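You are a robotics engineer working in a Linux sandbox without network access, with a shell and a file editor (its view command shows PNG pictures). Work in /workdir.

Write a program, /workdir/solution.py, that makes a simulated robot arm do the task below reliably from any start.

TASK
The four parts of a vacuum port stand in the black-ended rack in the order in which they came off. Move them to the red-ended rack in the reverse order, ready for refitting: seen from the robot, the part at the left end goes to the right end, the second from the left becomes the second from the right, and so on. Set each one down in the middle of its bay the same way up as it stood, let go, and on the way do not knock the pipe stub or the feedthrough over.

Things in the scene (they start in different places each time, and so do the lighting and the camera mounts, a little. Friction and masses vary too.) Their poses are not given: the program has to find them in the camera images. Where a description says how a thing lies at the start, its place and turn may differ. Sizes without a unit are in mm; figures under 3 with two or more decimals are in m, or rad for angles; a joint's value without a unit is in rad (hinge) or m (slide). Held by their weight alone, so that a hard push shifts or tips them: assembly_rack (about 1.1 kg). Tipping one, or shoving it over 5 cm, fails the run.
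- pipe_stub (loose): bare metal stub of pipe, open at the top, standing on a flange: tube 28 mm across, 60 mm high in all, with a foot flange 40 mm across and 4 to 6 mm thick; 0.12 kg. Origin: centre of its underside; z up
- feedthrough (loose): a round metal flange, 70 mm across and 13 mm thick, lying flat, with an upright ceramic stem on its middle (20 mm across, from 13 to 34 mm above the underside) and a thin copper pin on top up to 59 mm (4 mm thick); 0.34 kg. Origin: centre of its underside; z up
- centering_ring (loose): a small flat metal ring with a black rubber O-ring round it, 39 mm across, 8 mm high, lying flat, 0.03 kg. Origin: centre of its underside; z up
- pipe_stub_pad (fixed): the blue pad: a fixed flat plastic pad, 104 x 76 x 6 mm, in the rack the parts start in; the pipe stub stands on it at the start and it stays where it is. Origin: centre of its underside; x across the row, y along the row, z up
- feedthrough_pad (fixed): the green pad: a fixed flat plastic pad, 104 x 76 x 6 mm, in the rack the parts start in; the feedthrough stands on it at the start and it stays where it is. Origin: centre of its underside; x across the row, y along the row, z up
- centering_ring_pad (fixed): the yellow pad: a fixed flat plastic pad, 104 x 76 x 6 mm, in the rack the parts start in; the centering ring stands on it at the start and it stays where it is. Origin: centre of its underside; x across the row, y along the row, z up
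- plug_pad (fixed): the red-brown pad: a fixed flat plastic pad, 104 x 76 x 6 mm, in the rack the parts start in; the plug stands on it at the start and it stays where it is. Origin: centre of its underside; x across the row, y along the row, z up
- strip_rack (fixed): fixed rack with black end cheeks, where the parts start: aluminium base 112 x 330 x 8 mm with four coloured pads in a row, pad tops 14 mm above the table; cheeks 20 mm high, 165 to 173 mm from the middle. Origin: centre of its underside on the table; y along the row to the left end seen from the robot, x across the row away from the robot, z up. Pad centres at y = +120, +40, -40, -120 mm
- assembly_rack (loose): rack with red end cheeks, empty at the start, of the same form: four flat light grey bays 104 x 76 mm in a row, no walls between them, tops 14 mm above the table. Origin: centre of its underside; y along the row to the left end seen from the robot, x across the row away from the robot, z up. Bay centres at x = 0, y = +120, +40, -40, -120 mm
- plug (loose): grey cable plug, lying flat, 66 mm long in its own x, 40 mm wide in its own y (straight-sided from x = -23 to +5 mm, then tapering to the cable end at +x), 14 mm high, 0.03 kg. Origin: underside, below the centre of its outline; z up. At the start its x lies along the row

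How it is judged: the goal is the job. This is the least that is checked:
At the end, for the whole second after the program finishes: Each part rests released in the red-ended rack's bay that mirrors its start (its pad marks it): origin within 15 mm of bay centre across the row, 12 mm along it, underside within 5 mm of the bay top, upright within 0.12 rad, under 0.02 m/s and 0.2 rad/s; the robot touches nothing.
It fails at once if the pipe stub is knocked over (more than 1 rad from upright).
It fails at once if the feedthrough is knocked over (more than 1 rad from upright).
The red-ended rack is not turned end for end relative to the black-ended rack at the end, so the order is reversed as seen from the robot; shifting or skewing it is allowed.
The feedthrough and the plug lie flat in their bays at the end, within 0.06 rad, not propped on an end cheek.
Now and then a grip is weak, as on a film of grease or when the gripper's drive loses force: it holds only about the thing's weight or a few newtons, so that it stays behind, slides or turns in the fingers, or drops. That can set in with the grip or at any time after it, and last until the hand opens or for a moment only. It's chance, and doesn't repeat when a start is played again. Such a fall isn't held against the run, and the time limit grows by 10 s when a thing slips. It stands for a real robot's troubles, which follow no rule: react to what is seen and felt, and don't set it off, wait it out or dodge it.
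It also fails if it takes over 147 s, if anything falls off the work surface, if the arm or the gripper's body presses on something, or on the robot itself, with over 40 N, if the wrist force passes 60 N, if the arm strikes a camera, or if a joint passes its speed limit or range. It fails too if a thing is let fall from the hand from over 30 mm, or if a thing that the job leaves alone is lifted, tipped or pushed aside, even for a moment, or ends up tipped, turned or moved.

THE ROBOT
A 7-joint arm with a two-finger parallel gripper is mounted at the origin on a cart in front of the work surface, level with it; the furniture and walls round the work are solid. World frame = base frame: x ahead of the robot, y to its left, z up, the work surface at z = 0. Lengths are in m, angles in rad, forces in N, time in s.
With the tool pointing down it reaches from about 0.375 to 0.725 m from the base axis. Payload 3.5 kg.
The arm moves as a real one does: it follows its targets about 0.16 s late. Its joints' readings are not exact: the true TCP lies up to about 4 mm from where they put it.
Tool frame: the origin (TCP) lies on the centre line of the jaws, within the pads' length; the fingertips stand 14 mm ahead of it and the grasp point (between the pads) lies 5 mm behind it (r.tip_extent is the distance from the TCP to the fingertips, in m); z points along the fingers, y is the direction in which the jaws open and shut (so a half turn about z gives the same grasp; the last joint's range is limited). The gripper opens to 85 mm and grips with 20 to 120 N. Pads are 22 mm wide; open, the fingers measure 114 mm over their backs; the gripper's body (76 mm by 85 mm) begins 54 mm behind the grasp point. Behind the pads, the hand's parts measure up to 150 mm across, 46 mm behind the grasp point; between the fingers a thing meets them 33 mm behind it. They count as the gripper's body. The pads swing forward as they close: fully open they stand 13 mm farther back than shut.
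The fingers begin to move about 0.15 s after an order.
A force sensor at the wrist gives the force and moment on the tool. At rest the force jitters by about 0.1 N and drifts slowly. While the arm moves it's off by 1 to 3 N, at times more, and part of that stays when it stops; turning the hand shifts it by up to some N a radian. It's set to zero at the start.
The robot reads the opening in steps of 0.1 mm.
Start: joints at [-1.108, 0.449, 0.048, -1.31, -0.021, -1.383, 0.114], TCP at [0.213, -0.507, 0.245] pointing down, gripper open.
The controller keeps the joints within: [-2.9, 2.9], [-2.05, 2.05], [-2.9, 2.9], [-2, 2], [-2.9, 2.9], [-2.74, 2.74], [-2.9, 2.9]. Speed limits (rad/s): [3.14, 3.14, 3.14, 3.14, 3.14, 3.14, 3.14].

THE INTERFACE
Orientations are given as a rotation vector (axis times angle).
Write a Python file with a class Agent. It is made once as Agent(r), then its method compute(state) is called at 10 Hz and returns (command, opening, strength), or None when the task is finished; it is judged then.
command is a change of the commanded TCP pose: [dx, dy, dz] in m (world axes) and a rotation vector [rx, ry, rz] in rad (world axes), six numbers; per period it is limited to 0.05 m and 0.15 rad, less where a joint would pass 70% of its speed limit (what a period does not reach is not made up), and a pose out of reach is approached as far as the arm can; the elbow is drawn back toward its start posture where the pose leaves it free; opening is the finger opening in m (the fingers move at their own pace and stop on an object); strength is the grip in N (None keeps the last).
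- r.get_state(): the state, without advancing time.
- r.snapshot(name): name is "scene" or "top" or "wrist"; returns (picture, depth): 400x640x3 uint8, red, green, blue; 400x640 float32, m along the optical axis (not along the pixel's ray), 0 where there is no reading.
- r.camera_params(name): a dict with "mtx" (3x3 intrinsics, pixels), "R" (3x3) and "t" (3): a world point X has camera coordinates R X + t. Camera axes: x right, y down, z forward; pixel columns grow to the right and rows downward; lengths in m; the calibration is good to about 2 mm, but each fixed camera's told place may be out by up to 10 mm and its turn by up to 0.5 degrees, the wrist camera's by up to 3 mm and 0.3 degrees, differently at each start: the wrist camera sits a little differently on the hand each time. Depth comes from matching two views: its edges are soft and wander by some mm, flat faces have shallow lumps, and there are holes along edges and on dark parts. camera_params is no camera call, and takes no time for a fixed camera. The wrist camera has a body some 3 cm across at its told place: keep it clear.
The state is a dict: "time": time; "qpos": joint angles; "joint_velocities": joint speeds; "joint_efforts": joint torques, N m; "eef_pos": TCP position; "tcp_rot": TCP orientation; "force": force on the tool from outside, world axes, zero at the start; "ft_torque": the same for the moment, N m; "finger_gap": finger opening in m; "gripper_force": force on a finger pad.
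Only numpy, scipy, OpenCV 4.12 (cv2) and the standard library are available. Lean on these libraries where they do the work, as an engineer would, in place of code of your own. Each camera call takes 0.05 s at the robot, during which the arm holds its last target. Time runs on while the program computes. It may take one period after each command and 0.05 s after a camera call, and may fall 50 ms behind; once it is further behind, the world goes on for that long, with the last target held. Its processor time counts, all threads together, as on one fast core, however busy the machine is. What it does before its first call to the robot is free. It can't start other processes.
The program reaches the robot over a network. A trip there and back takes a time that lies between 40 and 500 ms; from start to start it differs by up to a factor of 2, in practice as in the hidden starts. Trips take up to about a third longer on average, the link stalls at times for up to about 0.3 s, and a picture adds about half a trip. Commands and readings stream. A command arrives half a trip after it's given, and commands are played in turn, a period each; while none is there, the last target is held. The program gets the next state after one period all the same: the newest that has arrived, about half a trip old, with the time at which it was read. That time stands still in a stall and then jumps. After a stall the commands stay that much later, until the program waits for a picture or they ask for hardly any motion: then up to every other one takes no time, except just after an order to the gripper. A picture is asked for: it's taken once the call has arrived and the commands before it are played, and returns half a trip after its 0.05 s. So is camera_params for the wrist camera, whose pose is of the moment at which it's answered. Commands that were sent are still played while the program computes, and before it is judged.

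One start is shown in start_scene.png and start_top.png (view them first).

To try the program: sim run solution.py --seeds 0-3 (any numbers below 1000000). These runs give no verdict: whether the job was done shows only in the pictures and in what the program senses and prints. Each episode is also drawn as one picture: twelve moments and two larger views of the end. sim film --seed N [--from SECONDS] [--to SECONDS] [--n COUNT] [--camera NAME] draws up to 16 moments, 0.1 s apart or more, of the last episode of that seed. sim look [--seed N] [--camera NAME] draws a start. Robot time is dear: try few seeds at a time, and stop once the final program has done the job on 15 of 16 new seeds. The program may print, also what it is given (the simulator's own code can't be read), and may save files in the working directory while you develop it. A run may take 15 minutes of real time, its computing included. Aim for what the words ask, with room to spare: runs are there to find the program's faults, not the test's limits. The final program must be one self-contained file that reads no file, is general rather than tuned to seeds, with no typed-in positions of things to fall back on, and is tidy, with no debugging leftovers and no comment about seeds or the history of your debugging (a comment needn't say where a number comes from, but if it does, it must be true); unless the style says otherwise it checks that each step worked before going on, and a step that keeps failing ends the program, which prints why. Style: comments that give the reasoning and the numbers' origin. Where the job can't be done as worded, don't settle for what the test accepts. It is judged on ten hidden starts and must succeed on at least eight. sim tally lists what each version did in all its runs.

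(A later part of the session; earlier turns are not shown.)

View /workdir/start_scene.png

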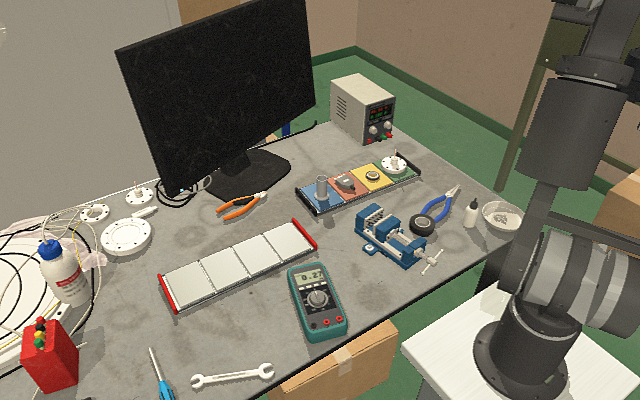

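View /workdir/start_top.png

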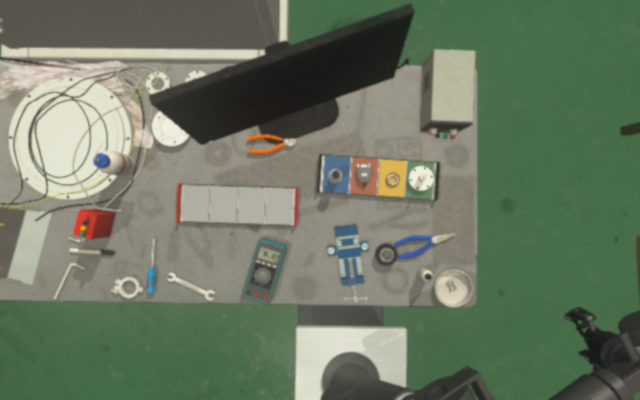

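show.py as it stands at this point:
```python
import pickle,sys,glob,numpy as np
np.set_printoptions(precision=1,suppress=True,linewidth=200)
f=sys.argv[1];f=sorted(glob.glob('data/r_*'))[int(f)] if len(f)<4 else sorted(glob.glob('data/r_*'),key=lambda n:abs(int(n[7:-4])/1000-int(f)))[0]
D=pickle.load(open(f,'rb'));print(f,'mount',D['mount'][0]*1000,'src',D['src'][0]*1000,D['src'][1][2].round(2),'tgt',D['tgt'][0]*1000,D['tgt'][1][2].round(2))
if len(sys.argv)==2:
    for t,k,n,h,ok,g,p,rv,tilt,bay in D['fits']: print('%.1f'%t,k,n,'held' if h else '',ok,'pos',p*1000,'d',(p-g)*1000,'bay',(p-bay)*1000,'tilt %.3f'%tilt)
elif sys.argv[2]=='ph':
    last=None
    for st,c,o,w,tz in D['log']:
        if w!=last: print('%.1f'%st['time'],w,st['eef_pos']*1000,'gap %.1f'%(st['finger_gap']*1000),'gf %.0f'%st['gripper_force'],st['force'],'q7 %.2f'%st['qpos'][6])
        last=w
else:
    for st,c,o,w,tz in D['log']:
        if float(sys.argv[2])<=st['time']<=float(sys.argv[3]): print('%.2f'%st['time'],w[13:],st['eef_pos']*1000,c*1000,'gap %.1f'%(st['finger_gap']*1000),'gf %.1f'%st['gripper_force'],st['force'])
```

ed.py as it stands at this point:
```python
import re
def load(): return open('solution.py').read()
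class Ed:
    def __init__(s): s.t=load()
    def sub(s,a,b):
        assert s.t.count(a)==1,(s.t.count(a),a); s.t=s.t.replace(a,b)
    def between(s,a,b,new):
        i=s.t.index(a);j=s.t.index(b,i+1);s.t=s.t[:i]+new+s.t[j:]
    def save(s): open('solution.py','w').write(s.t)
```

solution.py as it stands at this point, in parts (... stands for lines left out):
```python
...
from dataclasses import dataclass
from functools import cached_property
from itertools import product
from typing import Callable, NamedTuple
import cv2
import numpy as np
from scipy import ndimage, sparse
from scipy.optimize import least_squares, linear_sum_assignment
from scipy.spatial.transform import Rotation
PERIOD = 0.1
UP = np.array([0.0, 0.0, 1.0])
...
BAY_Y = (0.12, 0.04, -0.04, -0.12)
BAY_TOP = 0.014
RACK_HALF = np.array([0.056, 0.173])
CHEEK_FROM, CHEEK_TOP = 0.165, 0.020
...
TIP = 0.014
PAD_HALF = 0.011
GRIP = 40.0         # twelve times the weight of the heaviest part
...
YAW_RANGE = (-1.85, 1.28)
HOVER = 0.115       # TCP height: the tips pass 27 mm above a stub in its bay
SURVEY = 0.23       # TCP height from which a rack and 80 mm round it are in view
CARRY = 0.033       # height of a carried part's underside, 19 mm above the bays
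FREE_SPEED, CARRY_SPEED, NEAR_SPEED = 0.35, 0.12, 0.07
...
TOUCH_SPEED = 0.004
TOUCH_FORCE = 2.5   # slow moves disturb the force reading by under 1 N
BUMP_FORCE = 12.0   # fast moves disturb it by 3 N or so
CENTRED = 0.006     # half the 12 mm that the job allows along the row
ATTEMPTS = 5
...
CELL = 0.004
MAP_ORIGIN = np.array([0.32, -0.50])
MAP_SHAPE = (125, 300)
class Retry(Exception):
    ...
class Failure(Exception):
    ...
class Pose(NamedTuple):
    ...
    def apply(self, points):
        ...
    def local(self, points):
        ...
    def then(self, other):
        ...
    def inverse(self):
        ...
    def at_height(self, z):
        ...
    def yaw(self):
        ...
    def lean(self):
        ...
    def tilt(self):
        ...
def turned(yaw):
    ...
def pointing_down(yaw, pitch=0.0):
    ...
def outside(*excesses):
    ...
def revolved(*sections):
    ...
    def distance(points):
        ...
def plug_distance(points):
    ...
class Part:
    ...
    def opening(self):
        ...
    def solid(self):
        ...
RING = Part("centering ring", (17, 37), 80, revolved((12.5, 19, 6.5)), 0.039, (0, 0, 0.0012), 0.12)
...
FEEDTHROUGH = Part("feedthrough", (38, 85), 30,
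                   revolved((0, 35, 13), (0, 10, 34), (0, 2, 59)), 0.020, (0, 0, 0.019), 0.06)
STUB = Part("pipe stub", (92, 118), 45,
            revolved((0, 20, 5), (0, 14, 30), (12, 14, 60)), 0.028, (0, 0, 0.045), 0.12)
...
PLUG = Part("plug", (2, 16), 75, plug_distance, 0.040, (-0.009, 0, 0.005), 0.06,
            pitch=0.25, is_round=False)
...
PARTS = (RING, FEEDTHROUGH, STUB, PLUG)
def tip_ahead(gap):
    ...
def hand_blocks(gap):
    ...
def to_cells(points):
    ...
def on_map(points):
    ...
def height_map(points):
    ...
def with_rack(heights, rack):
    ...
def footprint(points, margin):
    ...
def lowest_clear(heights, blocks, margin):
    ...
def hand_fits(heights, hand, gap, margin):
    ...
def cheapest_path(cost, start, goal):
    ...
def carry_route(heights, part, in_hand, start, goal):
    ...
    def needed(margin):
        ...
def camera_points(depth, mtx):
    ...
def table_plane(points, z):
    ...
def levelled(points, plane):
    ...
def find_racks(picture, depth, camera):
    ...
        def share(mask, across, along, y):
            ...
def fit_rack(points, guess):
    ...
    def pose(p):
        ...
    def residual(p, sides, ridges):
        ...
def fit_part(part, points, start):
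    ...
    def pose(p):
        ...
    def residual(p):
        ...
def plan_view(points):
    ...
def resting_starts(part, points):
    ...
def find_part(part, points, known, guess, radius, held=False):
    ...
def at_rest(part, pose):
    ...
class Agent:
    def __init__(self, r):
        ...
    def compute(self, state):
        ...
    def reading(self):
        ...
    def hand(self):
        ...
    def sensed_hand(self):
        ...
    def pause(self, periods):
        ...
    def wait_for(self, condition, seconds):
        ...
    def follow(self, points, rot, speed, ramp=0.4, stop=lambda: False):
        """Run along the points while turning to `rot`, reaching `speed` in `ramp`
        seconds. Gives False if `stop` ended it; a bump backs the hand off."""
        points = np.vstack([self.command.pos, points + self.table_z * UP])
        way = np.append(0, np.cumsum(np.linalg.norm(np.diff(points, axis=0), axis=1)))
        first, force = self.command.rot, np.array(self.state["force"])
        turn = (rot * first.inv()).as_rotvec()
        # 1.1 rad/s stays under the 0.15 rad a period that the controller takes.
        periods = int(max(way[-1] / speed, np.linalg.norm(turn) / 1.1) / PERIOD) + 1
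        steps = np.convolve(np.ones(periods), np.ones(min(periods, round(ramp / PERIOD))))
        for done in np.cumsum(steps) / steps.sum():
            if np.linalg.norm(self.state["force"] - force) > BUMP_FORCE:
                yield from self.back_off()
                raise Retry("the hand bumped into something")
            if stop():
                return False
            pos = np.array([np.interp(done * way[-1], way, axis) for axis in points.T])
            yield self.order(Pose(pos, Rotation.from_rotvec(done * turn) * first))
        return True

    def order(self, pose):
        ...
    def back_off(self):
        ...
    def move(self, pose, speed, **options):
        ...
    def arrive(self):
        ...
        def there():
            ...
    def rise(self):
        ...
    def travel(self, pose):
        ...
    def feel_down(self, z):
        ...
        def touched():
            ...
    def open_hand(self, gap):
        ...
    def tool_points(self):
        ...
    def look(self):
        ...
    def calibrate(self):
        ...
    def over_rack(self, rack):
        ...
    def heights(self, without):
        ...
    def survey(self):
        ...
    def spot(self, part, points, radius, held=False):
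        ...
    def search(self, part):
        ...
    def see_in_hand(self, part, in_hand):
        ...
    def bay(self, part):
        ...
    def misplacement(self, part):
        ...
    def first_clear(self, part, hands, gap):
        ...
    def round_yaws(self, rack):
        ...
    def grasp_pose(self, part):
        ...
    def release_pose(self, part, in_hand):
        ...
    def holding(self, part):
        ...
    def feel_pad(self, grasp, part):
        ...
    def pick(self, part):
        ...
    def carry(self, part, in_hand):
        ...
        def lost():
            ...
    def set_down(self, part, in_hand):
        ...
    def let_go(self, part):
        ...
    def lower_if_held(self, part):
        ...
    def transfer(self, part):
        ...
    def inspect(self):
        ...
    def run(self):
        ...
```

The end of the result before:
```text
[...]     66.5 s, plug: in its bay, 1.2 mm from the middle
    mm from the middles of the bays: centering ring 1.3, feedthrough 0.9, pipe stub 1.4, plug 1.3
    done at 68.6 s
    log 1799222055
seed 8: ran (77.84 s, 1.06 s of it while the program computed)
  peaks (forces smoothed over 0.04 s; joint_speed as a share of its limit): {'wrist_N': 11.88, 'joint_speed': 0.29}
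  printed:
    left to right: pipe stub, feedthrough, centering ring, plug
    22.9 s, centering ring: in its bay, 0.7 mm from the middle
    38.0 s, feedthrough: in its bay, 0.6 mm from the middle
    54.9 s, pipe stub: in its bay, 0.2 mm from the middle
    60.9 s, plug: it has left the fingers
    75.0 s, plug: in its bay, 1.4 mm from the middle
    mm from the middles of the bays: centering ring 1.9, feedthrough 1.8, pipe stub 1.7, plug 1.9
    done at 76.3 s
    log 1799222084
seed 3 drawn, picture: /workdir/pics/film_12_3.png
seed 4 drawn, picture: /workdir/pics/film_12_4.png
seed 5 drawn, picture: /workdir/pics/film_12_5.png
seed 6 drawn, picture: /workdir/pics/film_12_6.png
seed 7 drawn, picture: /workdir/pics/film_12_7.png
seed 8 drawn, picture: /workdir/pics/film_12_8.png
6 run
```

```bash
cd /workdir; python3 show.py 1799221937 30.8 33.6; python3 show.py 1799221937 | sed -n 5,16p; python3 show.py 1799222084 58.8 61.5;python3 show.py 1799222084 | tail -12; python3 show.py 1799221860 | tail -9
```

```text
data/r_1799221937838.pkl mount [  83.9   18.  -128.4] src [ 589.5 -138.4    0. ] 0.03 tgt [495.6 328.2   0. ] -0.09
30.89 pick/wait_for [ 589.5 -181.6   46.1] [ 589.4 -181.8   46. ] gap 36.0 gf 0.0 [ 0.4 -0.2 -0. ]
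30.99 pick/wait_for [ 589.5 -181.6   46. ] [ 589.4 -181.8   46. ] gap 27.6 gf 0.0 [ 0.  -0.2 -0. ]
31.08 pick/move/follow [ 588.3 -181.5   46.1] [ 589.4 -181.8   47.6] gap 18.1 gf 39.1 [0.3 0.3 8.2]
31.19 pick/move/follow [ 588.3 -181.5   46.1] [ 589.4 -181.8   50.8] gap 18.1 gf 38.9 [-1.5  0.5  7.3]
31.28 pick/move/follow [ 588.3 -181.5   46.1] [ 589.4 -181.8   55.5] gap 18.1 gf 39.0 [-2.5  0.7  8.5]
31.39 pick/move/follow [ 588.3 -181.5   46.1] [ 589.4 -181.8   60.3] gap 18.1 gf 39.1 [-0.9  0.2  8. ]
31.49 pick/move/follow/back_off [ 588.3 -181.5   46.3] [ 589.  -181.7   55.6] gap 18.0 gf 39.1 [ 0.2  0.1 -5. ]
31.59 pick/move/follow/back_off [ 587.1 -181.    49.5] [ 588.7 -181.6   51. ] gap 18.0 gf 39.1 [ 0.4 -0.1 -4.5]
31.69 pick/move/follow/back_off [ 587.3 -181.1   54.9] [ 588.3 -181.5   46.3] gap 18.0 gf 39.2 [-0.1  0.1 -3. ]
31.79 pick/move/follow/back_off/pause [ 588.8 -181.3   55.9] [ 588.3 -181.5   46.3] gap 18.0 gf 39.2 [-0.1 -0.3 -4.9]
31.89 pick/move/follow/back_off/pause [ 590.7 -181.6   55.2] [ 588.3 -181.5   46.3] gap 18.0 gf 39.2 [ 0.4 -0.3 -4.1]
31.99 pick/move/follow/back_off/pause [ 590.2 -181.4   51.1] [ 588.3 -181.5   46.3] gap 18.0 gf 39.2 [-0.1 -0.3 -4.5]
32.09 pick/move/follow/back_off/pause [ 589.1 -181.2   48.4] [ 588.3 -181.5   46.3] gap 18.0 gf 39.2 [-0.1 -0.6 -4.7]
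32.19 pick/move/follow/back_off/pause [ 588.9 -181.2   47.4] [ 588.3 -181.5   46.3] gap 18.0 gf 39.2 [-0.  -0.2 -4. ]
32.29 pick/move/follow/back_off/pause [ 588.7 -181.4   47. ] [ 588.3 -181.5   46.3] gap 18.0 gf 39.2 [ 0.1 -0.1 -4.2]
32.39 pick/move/follow/back_off/pause [ 588.5 -181.4   46.7] [ 588.3 -181.5   46.3] gap 18.0 gf 39.2 [-0.1 -0.5 -4.4]
32.48 pick/move/follow/back_off/pause [ 588.5 -181.4   46.6] [ 588.3 -181.5   46.3] gap 18.0 gf 39.2 [ 0.2 -0.4 -4.4]
32.58 lower_if_held/look/tool_points/pause [ 588.5 -181.3   46.5] [ 588.3 -181.5   46.3] gap 18.0 gf 39.2 [ 0.1 -0.5 -4.1]
32.69 lower_if_held/look/tool_points/pause [ 588.4 -181.3   46.4] [ 588.3 -181.5   46.3] gap 18.0 gf 39.2 [ 0.2 -0.4 -4.2]
32.79 lower_if_held/look/tool_points/pause [ 588.4 -181.3   46.4] [ 588.3 -181.5   46.3] gap 18.0 gf 39.2 [-0.  -0.2 -3.8]
32.90 let_go/open_hand/wait_for [ 588.4 -181.3   46.4] [ 588.3 -181.5   46.3] gap 18.0 gf 39.2 [ 0.2 -0.6 -3.5]
33.17 let_go/open_hand/wait_for [ 588.5 -181.3   46.3] [ 588.3 -181.5   46.3] gap 18.0 gf 39.3 [ 0.3 -0.3 -2.8]
33.27 let_go/open_hand/wait_for [ 588.5 -181.3   46.3] [ 588.3 -181.5   46.3] gap 18.0 gf 39.3 [ 0.3 -0.3 -2.5]
33.38 let_go/rise/move/follow [ 588.5 -181.4   46.3] [ 588.3 -181.5   50.9] gap 25.9 gf 0.0 [ 0.  -0.4 -0.2]
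33.48 let_go/rise/move/follow [ 588.6 -181.5   46.3] [ 588.3 -181.5   60. ] gap 26.0 gf 0.0 [ 0.2 -0.4 -0.2]
33.58 let_go/rise/move/follow [ 588.6 -181.3   46.3] [ 588.3 -181.5   73.6] gap 26.0 gf 0.0 [ 0.6 -0.5  0.1]
26.3 7 centering ring  True pos [506.5 446.8  14. ] d [ 0.8 -0.2  0. ] bay [ 0.8 -0.2  0. ] tilt 0.000
29.0 8 feedthrough  True pos [ 589.4 -181.8   14. ] d [ 0.2 -0.4  0. ] bay [  91.  -549.1    0. ] tilt 0.000
33.1 9 feedthrough held True pos [ 588.8 -182.1   13.9] d [-0.6 -0.3 -0.1] bay [  90.4 -549.4   -0.1] tilt 0.007
36.2 10 feedthrough  True pos [ 588.5 -181.9   14. ] d [-0.4  0.1  0.1] bay [  90.1 -549.3    0. ] tilt 0.000
38.6 11 feedthrough  True pos [ 589.3 -181.9   14. ] d [0.8 0.  0. ] bay [  90.9 -549.3    0. ] tilt 0.000
42.6 12 feedthrough held True pos [ 588.7 -181.9   15.1] d [-0.5 -0.   1.1] bay [  90.4 -549.3    1.1] tilt 0.005
45.8 13 feedthrough  True pos [ 588.9 -181.4   14. ] d [ 0.2  0.5 -1.1] bay [  90.5 -548.7    0. ] tilt 0.000
48.0 14 feedthrough  True pos [ 589.3 -181.9   14. ] d [ 0.4 -0.5  0. ] bay [  90.9 -549.3    0. ] tilt 0.000
52.1 15 feedthrough held True pos [ 588.2 -182.2   19. ] d [-1.1 -0.3  5. ] bay [  89.8 -549.6    5. ] tilt 0.002
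56.0 16 feedthrough  True pos [ 588.4 -181.8   14. ] d [ 0.2  0.4 -5. ] bay [  90.  -549.2    0. ] tilt 0.000
58.2 17 feedthrough  True pos [ 588.8 -182.3   14. ] d [ 0.4 -0.5  0. ] bay [  90.5 -549.7    0. ] tilt 0.000
61.6 18 feedthrough held True pos [ 589.1 -181.9   33.3] d [0.1 0.2 0.8] bay [  90.7 -549.2   19.3] tilt 0.009
data/r_1799222084490.pkl mount [  84.8   19.2 -128.2] src [498.5 285.9   0. ] 0.09 tgt [ 579.6 -121.3    0. ] -0.03
58.85 pick/move/follow [519.2 164.4  53.1] [519.2 164.3  35.3] gap 56.0 gf 0.0 [3.2 0.4 0.7]
58.95 pick/move/follow [519.2 164.4  46.7] [519.2 164.3  32.1] gap 56.0 gf 0.0 [3.1 0.  1.1]
59.04 pick/move/follow [519.1 164.3  41.1] [519.2 164.3  30.5] gap 56.0 gf 0.0 [ 3.4  0.  -0.2]
59.16 pick/arrive/wait_for [519.1 164.3  35.6] [519.2 164.3  30.5] gap 56.0 gf 0.0 [3.5 0.2 0.3]
59.26 pick/arrive/wait_for [518.9 164.2  32.4] [519.2 164.3  30.5] gap 56.0 gf 0.0 [3.7 0.2 0.4]
59.36 pick/arrive/pause [518.3 163.9  30.6] [519.2 164.3  30.5] gap 56.0 gf 0.0 [ 3.6 -0.2  0.6]
59.45 pick/wait_for [517.8 163.7  29.8] [519.2 164.3  30.5] gap 56.0 gf 0.0 [3.5 0.1 0.2]
59.56 pick/wait_for [518.3 163.9  30. ] [519.2 164.3  30.5] gap 56.0 gf 0.0 [3.5 0.4 0.4]
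59.66 pick/wait_for [518.7 164.1  30.2] [519.2 164.3  30.5] gap 56.0 gf 0.0 [3.2 0.4 0.7]
59.75 pick/wait_for [518.9 164.2  30.4] [519.2 164.3  30.5] gap 44.0 gf 0.0 [3.2 0.3 0.7]
59.86 pick/move/follow [519.3 164.5  30.6] [519.2 164.3  32.1] gap 38.7 gf 41.0 [ 2.8 -0.3  2.9]
59.95 pick/move/follow [519.3 164.5  30.6] [519.2 164.3  35.2] gap 38.7 gf 41.1 [ 2.  -0.4  3.5]
60.06 pick/move/follow [519.3 164.6  30.9] [519.2 164.3  40. ] gap 39.7 gf 11.0 [3.5 0.2 0.3]
60.16 pick/move/follow [518.9 164.3  31.4] [519.2 164.3  44.7] gap 39.9 gf 2.3 [3.8 0.2 0.3]
60.17 pick/move/follow [518.7 164.2  31.5] [519.2 164.3  47.9] gap 39.9 gf 2.3 [ 3.4  0.1 -0.3]
60.36 pick/move/follow [518.8 164.1  38.8] [519.2 164.3  49.5] gap 39.7 gf 1.0 [3.5 0.5 0.2]
60.46 pick/see_in_hand/look/tool_points/pause [519.2 164.3  43.2] [519.2 164.3  49.5] gap 28.8 gf 0.0 [ 3.4  0.2 -0. ]
60.55 pick/see_in_hand/look/tool_points/pause [519.1 164.3  46.1] [519.2 164.3  49.5] gap 14.1 gf 0.0 [3.7 0.5 0.5]
60.66 pick/see_in_hand/look/tool_points/pause [519.2 164.3  48.4] [519.2 164.3  49.5] gap 0.2 gf 0.0 [3.  0.1 0.4]
60.75 let_go/open_hand/wait_for [519.2 164.3  49.1] [519.2 164.3  49.5] gap 0.0 gf 0.0 [3.  0.3 0.2]
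61.02 let_go/open_hand/wait_for [519.4 164.4  50.1] [519.2 164.3  49.5] gap 0.0 gf 0.0 [ 3.4 -0.1  0.1]
61.11 let_go/open_hand/wait_for [519.4 164.4  50.3] [519.2 164.3  49.5] gap 0.0 gf 0.0 [3.4 0.  0.2]
61.21 let_go/open_hand/wait_for [519.5 164.5  50.6] [519.2 164.3  49.5] gap 13.3 gf 0.0 [3.  0.1 0.5]
61.31 let_go/open_hand/wait_for [519.5 164.5  50.5] [519.2 164.3  49.5] gap 28.3 gf 0.0 [3.4 0.2 0.3]
61.42 let_go/open_hand/wait_for [519.4 164.4  50.1] [519.2 164.3  49.5] gap 44.4 gf 0.0 [3.3 0.3 0.6]
51.0 14 pipe stub held True pos [ 575.6 -241.5   33.6] d [-0.2  0.  -0.1] bay [-0.5 -0.2 19.6] tilt 0.028
54.9 15 pipe stub  True pos [ 576.3 -241.4   14. ] d [ 0.2 -0.1  0. ] bay [ 0.2 -0.1  0. ] tilt 0.000
57.4 16 plug  True pos [513.3 163.3  14. ] d [-0.5  0.7  0. ] bay [-70.2 164.7   0. ] tilt 0.000
63.4 18 plug  True pos [513.5 163.1  14. ] d [  0.   -0.3 -19. ] bay [-70.  164.5   0. ] tilt 0.000
64.6 19 plug  True pos [513.  163.7  14. ] d [-0.5  0.6  0. ] bay [-70.5 165.1   0. ] tilt 0.000
68.4 20 plug held True pos [512.4 165.   33.1] d [-0.5  1.3  0.8] bay [-71.  166.4  19.1] tilt 0.004
71.0 21 plug held True pos [584.   -0.9  33.2] d [ 0.7  0.3 -0.1] bay [ 0.6  0.6 19.2] tilt 0.007
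75.0 22 plug  True pos [584.1  -2.6  14. ] d [ 0.6 -1.2  0. ] bay [ 0.6 -1.2  0. ] tilt 0.000
76.4 23 centering ring  True pos [581.8 -83.   14. ] d [ 0.2 -1.1  0. ] bay [ 0.9 -1.7  0. ] tilt 0.000
76.4 23 feedthrough  True pos [ 579.7 -162.4   14. ] d [ 0.6 -0.8  0. ] bay [ 1.4 -1.2  0. ] tilt 0.000
76.4 23 pipe stub  True pos [ 576.7 -242.7   14. ] d [ 0.4 -1.2  0. ] bay [ 0.9 -1.5  0. ] tilt 0.000
76.4 23 plug  True pos [585.   -2.4  14. ] d [0.9 0.3 0. ] bay [ 1.6 -1.1  0. ] tilt 0.000
54.5 15 pipe stub  True pos [541.9 476.   14. ] d [-0.  -0.5  0. ] bay [-0.  -0.5  0. ] tilt 0.000
57.0 16 plug  True pos [ 584.9 -101.7   14. ] d [-1.5  0.9  0. ] bay [  64.  -419.5    0. ] tilt 0.000
60.5 17 plug held True pos [ 583.2 -101.3   33. ] d [-2.5  1.1  1. ] bay [  62.4 -419.1   19. ] tilt 0.005
65.3 18 plug held True pos [521.6 318.2  33.5] d [0.3 0.2 0. ] bay [ 0.7  0.3 19.5] tilt 0.005
69.2 19 plug  True pos [522.6 316.3  14. ] d [ 1.7 -1.6  0. ] bay [ 1.7 -1.6  0. ] tilt 0.000
70.5 20 centering ring  True pos [511.9 238.3  14. ] d [-0.1  0.8  0. ] bay [ 2.2 -0.4  0. ] tilt 0.000
70.5 20 feedthrough  True pos [532.7 397.9  14. ] d [-0.1  1.1  0. ] bay [2.2 0.5 0. ] tilt 0.000
70.5 20 pipe stub  True pos [541.9 477.4  14. ] d [0.  1.4 0. ] bay [1.1 0.6 0. ] tilt 0.000
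70.5 20 plug  True pos [524.1 316.3  14. ] d [1.4 0.  0. ] bay [ 4.  -1.7  0. ] tilt 0.000
```

```bash
cd /workdir; cat > e3.py <<'E'
from ed import *
e=Ed()
e.sub('''            if np.linalg.norm(self.state["force"] - force) > BUMP_FORCE:
''','''            # Shutting jaws press a part down with up to 10 N; lifting trades that for
            # its weight. So a fall in the upward force counts only half.
            change = self.state["force"] - force
            if np.linalg.norm([*change[:2], max(change[2], change[2] / 2)]) > BUMP_FORCE:
''')
e.save()
E
python3 e3.py
cat > tail_drop.py <<'E'

CARRY=0.029
_B=Agent
class Agent(_B):
    def __init__(s,r):
        _B.__init__(s,r);s._done=set();s._n=0;s._hold=0;s._rng=np.random.default_rng()
    def carry(s,part,in_hand):
        g=_B.carry(s,part,in_hand)
        d=np.linalg.norm(s.poses[part].pos-s.bay(part).pos)
        at=int(s._rng.uniform(3,d/.012+5)) if part not in s._done else -1
        s._done.add(part)
        for k,c in enumerate(g):
            if k==at: s._hold=2;s._w=part.width;print('INJECT',part.name,round(s.state['time'],1),s.hand.pos.round(3))
            yield c
    def compute(s,st):
        c=_B.compute(s,st)
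        if c is not None and s._hold>0:
            s._hold-=1;c=(c[0],s._w+.003,c[2])
        return c
E
cat solution.py tail_log.py tail_drop.py > drop.py; sim run drop.py --seeds 10-12
```

```text
seed 10: ran (69.24 s, 1.05 s of it while the program computed)
  peaks (forces smoothed over 0.04 s; joint_speed as a share of its limit): {'wrist_N': 11.87, 'joint_speed': 0.41}
  printed:
    left to right: plug, feedthrough, pipe stub, centering ring
    INJECT centering ring 13.8 [0.54  0.076 0.044]
    14.2 s, centering ring: it slipped out on the way
    30.7 s, centering ring: in its bay, 0.4 mm from the middle
    INJECT feedthrough 37.1 [0.632 0.169 0.062]
    37.7 s, feedthrough: it slipped out on the way
    55.5 s, feedthrough: in its bay, 0.6 mm from the middle
    INJECT pipe stub 62.0 [0.615 0.09  0.087]
    62.4 s, pipe stub: it slipped out on the way
    stopped at 67.6 s: the pipe stub has fallen over
    log 1799222376
seed 11: ran (107.9 s, 1.91 s of it while the program computed)
  peaks (forces smoothed over 0.04 s; joint_speed as a share of its limit): {'wrist_N': 8.94, 'joint_speed': 0.44}
  printed:
    left to right: plug, pipe stub, centering ring, feedthrough
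    INJECT centering ring 15.0 [0.598 0.221 0.044]
    15.4 s, centering ring: it slipped out on the way
    32.2 s, centering ring: in its bay, 0.4 mm from the middle
    INJECT feedthrough 37.5 [0.527 0.166 0.063]
    38.1 s, feedthrough: it slipped out on the way
    53.6 s, feedthrough: in its bay, 0.6 mm from the middle
    INJECT pipe stub 58.8 [0.516 0.308 0.088]
    59.1 s, pipe stub: it slipped out on the way
    77.7 s, pipe stub: in its bay, 0.9 mm from the middle
    INJECT plug 85.9 [0.512 0.208 0.047]
    86.2 s, plug: it slipped out on the way
    103.8 s, plug: in its bay, 0.1 mm from the middle
    mm from the middles of the bays: centering ring 1.6, feedthrough 1.5, pipe stub 3.0, plug 1.6
    done at 106.1 s
    log 1799222526
seed 12: ran (19.91 s, 0.32 s of it while the program computed)
  peaks (forces smoothed over 0.04 s; joint_speed as a share of its limit): {'wrist_N': 29.63, 'joint_speed': 0.31}
  printed:
    left to right: pipe stub, feedthrough, centering ring, plug
    INJECT centering ring 15.4 [ 0.574 -0.16   0.043]
    15.8 s, centering ring: it slipped out on the way
    stopped at 18.5 s: the hand bumped into something
    log 1799222213
seed 10 drawn, picture: /workdir/pics/film_15_10.png
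seed 11 drawn, picture: /workdir/pics/film_15_11.png
seed 12 drawn, picture: /workdir/pics/film_15_12.png
3 run
```

```bash
cd /workdir; python3 show.py 1799222213; python3 show.py 1799222213 15 19; python3 show.py 1799222376 | tail -12;  python3 show.py 1799222376 61.5 64; sim film --seed 10 --from 61.8 --to 63.3 --n 16 --camera wrist;sim film --seed 12 --from 15.2 --to 18.2 --n 16 --camera wrist
```

```text
data/r_1799222213271.pkl mount [  83.1   18.2 -127.4] src [ 562.2 -129.3    0. ] -0.09 tgt [551.8 309.8   0. ] -0.11
8.9 4 centering ring  True pos [ 561.3 -173.6   14. ] d [-0.  -0.8  0. ] bay [   5.2 -523.2    0. ] tilt 0.000
15.1 5 centering ring held True pos [ 562.1 -173.4   28.3] d [0.2 1.1 0. ] bay [   6.1 -523.    14.3] tilt 0.026
16.2 6 centering ring held True pos [ 534.3 -165.3   98.9] d [-49.1 -10.1  68.4] bay [ -21.8 -514.9   84.9] tilt 0.488
data/r_1799222213271.pkl mount [  83.1   18.2 -127.4] src [ 562.2 -129.3    0. ] -0.09 tgt [551.8 309.8   0. ] -0.11
15.21 carry [ 562.  -174.4   41.5] [ 564.3 -169.7   42.6] gap 35.9 gf 39.9 [-0.1  0.3 -0.2]
15.30 carry [ 562.1 -174.4   41.8] [ 567.9 -164.9   42.6] gap 35.9 gf 39.9 [-0.2  0.3 -0.6]
15.41 carry [ 562.9 -174.1   42.5] [ 573.8 -159.6   42.6] gap 35.9 gf 39.9 [-0.5  0.9 -0.7]
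15.51 carry [ 565.1 -172.8   44.1] [ 582.3 -154.4   42.6] gap 35.9 gf 39.9 [-0.9  0.5 -0.6]
15.61 carry [ 569.3 -167.5   44.7] [ 593.6 -150.5   42.6] gap 35.9 gf 39.9 [-0.1  0.6  0.1]
15.71 carry [ 574.5 -161.7   44.2] [ 605.3 -148.5   42.6] gap 41.9 gf 0.0 [-0.5 -0.3 -0.3]
15.81 lower_if_held/look/tool_points/pause [ 583.2 -156.2   43.6] [ 605.3 -148.5   42.6] gap 42.0 gf 0.0 [-0.8  0.3 -0.6]
15.91 lower_if_held/look/tool_points/pause [ 593.9 -151.1   43.3] [ 605.3 -148.5   42.6] gap 29.9 gf 0.0 [-0.6  0.8  0.1]
16.01 lower_if_held/look/tool_points/pause [ 604.3 -147.3   43. ] [ 605.3 -148.5   42.6] gap 15.0 gf 0.0 [1.1 1.4 0.3]
16.11 lower_if_held/move/follow [ 606.2 -147.6   42.8] [ 605.3 -148.5   42.1] gap 0.8 gf 0.0 [0.1 0.5 0.3]
16.34 lower_if_held/move/follow [ 606.6 -148.3   42.8] [ 605.3 -148.5   41.1] gap 0.0 gf 0.0 [-0.   0.6  0.5]
16.43 lower_if_held/move/follow [ 606.4 -148.8   42.6] [ 605.3 -148.5   39.6] gap 0.0 gf 0.0 [-0.3  0.3  0.2]
16.54 lower_if_held/move/follow [ 606.3 -149.2   42.2] [ 605.3 -148.5   37.6] gap 0.0 gf 0.0 [-0.2  0.7  0.3]
16.64 lower_if_held/move/follow [ 606.3 -149.4   41.5] [ 605.3 -148.5   35.7] gap 0.0 gf 0.0 [-0.2  0.9  0.2]
16.74 lower_if_held/move/follow [ 607.  -149.6   40.4] [ 605.3 -148.5   33.7] gap 0.0 gf 0.0 [-0.   0.3  0.2]
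16.84 lower_if_held/move/follow [ 606.9 -149.6   38.4] [ 605.3 -148.5   31.7] gap 0.0 gf 0.0 [-0.2  0.3  0.3]
16.94 lower_if_held/move/follow [ 606.6 -149.5   36.2] [ 605.3 -148.5   29.7] gap 0.0 gf 0.0 [-0.2  0.7  0. ]
17.04 lower_if_held/move/follow [ 606.4 -149.5   34.1] [ 605.3 -148.5   27.7] gap 0.0 gf 0.0 [-0.1 -0.1  0.2]
17.13 lower_if_held/move/follow [ 606.3 -149.5   32.2] [ 605.3 -148.5   25.8] gap 0.0 gf 0.0 [-0.3  0.4 -0.1]
17.24 lower_if_held/move/follow [ 606.2 -149.4   30. ] [ 605.3 -148.5   23.8] gap 0.0 gf 0.0 [-0.4  0.9  0.3]
17.34 lower_if_held/move/follow [ 606.2 -149.5   28. ] [ 605.3 -148.5   21.8] gap 0.0 gf 0.0 [-0.4  0.7  0. ]
17.44 lower_if_held/move/follow/back_off [ 606.2 -149.4   26.8] [ 605.6 -148.8   23.5] gap 0.0 gf 6.6 [-0.1  2.  13.2]
17.53 lower_if_held/move/follow/back_off [ 606.2 -149.4   26.7] [ 605.9 -149.1   25.1] gap 0.0 gf 11.5 [-2.1  3.7 23.2]
17.64 lower_if_held/move/follow/back_off [ 606.2 -149.5   26.6] [ 606.2 -149.4   26.8] gap 0.0 gf 14.0 [-4.8  4.5 28.2]
17.74 lower_if_held/move/follow/back_off/pause [ 606.2 -149.5   26.6] [ 606.2 -149.4   26.8] gap 0.0 gf 14.7 [-5.9  4.7 29.4]
17.84 lower_if_held/move/follow/back_off/pause [ 606.2 -149.5   26.7] [ 606.2 -149.4   26.8] gap 0.0 gf 10.3 [-2.8  3.5 20.8]
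17.94 lower_if_held/move/follow/back_off/pause [ 606.2 -149.5   26.8] [ 606.2 -149.4   26.8] gap 0.0 gf 6.9 [-0.3  2.8 14.1]
18.04 lower_if_held/move/follow/back_off/pause [ 606.2 -149.5   26.8] [ 606.2 -149.4   26.8] gap 0.0 gf 6.3 [-0.1  2.6 12.8]
18.14 lower_if_held/move/follow/back_off/pause [ 606.2 -149.5   26.8] [ 606.2 -149.4   26.8] gap 0.0 gf 6.4 [ 0.1  2.6 13. ]
18.24 lower_if_held/move/follow/back_off/pause [ 606.2 -149.5   26.8] [ 606.2 -149.4   26.8] gap 0.0 gf 6.7 [ 0.   2.8 13.3]
18.34 lower_if_held/move/follow/back_off/pause [ 606.2 -149.5   26.8] [ 606.2 -149.4   26.8] gap 0.0 gf 6.9 [-0.   2.8 13.9]
18.43 lower_if_held/move/follow/back_off/pause [ 606.2 -149.5   26.8] [ 606.2 -149.4   26.8] gap 0.0 gf 7.0 [-0.   2.7 14.2]
30.7 11 centering ring  True pos [552.8 -42.8  14. ] d [ 0.3 -0.2  0. ] bay [ 0.3 -0.2  0. ] tilt 0.000
32.5 12 feedthrough  True pos [554.9 275.7  14. ] d [ 0.7 -2.   0. ] bay [-15.7 477.3   0. ] tilt 0.000
35.7 13 feedthrough held True pos [555.7 275.9  28.2] d [0.7 0.1 0. ] bay [-14.9 477.5  14.2] tilt 0.010
41.1 14 feedthrough  True pos [629.4 172.9   7.1] d [-11.5  34.5 -21.6] bay [ 58.8 374.5  -6.9] tilt 0.221
43.6 15 feedthrough  True pos [630.3 170.5   7.1] d [ 0.8 -2.4 -0. ] bay [ 59.6 372.1  -6.9] tilt 0.216
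46.9 16 feedthrough held True pos [631.3 171.   29.1] d [1.  0.4 0.7] bay [ 60.7 372.5  15.1] tilt 0.213
51.6 17 feedthrough held True pos [ 570.6 -201.3   35.9] d [-0.3  0.2  0.1] bay [-0.   0.2 21.9] tilt 0.006
55.5 18 feedthrough  True pos [ 571. -202.   14.] d [ 0.4 -0.4  0. ] bay [ 0.4 -0.4  0. ] tilt 0.000
57.5 19 pipe stub  True pos [548.9 198.9  14. ] d [ 1.1 -0.3  0. ] bay [-12.7 321.    0. ] tilt 0.000
60.5 20 pipe stub held True pos [548.7 198.9  29.3] d [-0.   0.   1.1] bay [-12.8 321.   15.3] tilt 0.020
62.8 21 pipe stub held True pos [651.1  90.3  23.4] d [28.   5.1 -7.3] bay [ 89.5 212.4   9.4] tilt 0.157
67.7 22 pipe stub  True pos [630.8  87.9  19. ] d [-20.3  -2.4  -4.4] bay [ 69.3 210.    5. ] tilt 1.655
data/r_1799222376359.pkl mount [  86.3   19.7 -131.2] src [555.2 239.1   0. ] -0.09 tgt [ 566.1 -161.8    0. ] 0.11
61.54 carry [576.1 147.   84.9] [576.6 107.8  86.1] gap 26.3 gf 39.4 [-0.5  0.5 -2.3]
61.66 carry [576.3 133.3  84.9] [581.1  97.1  86.1] gap 26.3 gf 39.4 [-0.1 -0.3 -2.3]
61.75 carry [576.4 122.5  85.3] [591.8  92.6  86.1] gap 26.3 gf 39.4 [ 0.   0.4 -1.9]
61.84 carry [576.9 111.9  85.7] [603.6  91.8  86.1] gap 26.3 gf 39.4 [ 0.8  0.6 -0.7]
61.96 carry [580.4  99.3  86.7] [615.2  89.9  86.1] gap 26.3 gf 39.4 [-0.  -0.5 -1.3]
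62.06 carry [590.4  91.7  87.6] [625.   83.5  86.1] gap 26.3 gf 39.4 [ 0.1 -1.2 -1. ]
62.15 carry [600.2  90.   87.4] [630.5  73.2  86.1] gap 26.3 gf 39.4 [ 0.5  0.5 -1.1]
62.26 carry [612.4  88.1  87.5] [631.9  61.5  86.1] gap 30.9 gf 0.0 [0.1 0.6 0.3]
62.36 lower_if_held/look/tool_points/pause [622.8  85.   87.4] [631.9  61.5  86.1] gap 31.0 gf 0.0 [ 0.2  1.8 -0.7]
62.46 lower_if_held/look/tool_points/pause [628.5  74.9  87.1] [631.9  61.5  86.1] gap 20.1 gf 0.0 [ 1.4  1.9 -0.4]
62.56 lower_if_held/look/tool_points/pause [631.2  63.6  86.7] [631.9  61.5  86.1] gap 5.2 gf 0.0 [0.5 0.8 0.1]
62.65 lower_if_held/move/follow [631.4  57.9  86.7] [631.9  61.5  85.6] gap 0.0 gf 0.0 [ 0.3 -0.9 -0.2]
62.97 lower_if_held/move/follow [631.5  61.5  86.1] [631.9  61.5  84.6] gap 0.0 gf 0.0 [ 0.2  0.4 -0.2]
63.07 lower_if_held/move/follow [631.7  60.8  86. ] [631.9  61.5  83.1] gap 0.0 gf 0.0 [-0.   0.1 -0.1]
63.17 lower_if_held/move/follow [632.   60.8  85.6] [631.9  61.5  81.2] gap 0.0 gf 0.0 [-0.   0.1  0.1]
63.27 lower_if_held/move/follow [632.5  61.3  84.9] [631.9  61.5  79.2] gap 0.0 gf 0.0 [-0.1  0.9  0.1]
63.35 lower_if_held/move/follow [633.   61.6  84.2] [631.9  61.5  77.2] gap 0.0 gf 0.0 [-0.2  0.   0.5]
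63.46 lower_if_held/move/follow [632.9  61.6  82.2] [631.9  61.5  75.3] gap 0.0 gf 0.0 [ 0.3  0.3 -0. ]
63.57 lower_if_held/move/follow [632.4  61.6  79.9] [631.9  61.5  73.3] gap 0.0 gf 0.0 [ 0.5 -0.   0.1]
63.67 lower_if_held/move/follow [632.2  61.7  77.8] [631.9  61.5  71.4] gap 0.0 gf 0.0 [0.2 0.8 0.3]
63.76 lower_if_held/move/follow [632.   61.7  75.9] [631.9  61.5  69.9] gap 0.0 gf 0.0 [0.2 0.3 0.2]
63.85 lower_if_held/move/follow [632.   61.7  74. ] [631.9  61.5  68.9] gap 0.0 gf 0.0 [0.  0.4 0.1]
63.97 lower_if_held/move/follow [631.9  61.6  71.8] [631.9  61.5  68.4] gap 0.0 gf 0.0 [-0.2 -0.2 -0. ]
picture: /workdir/pics/part_0_10.png
picture: /workdir/pics/part_1_12.png
```

View /workdir/pics/part_0_10.png

View /workdir/pics/film_15_10.png

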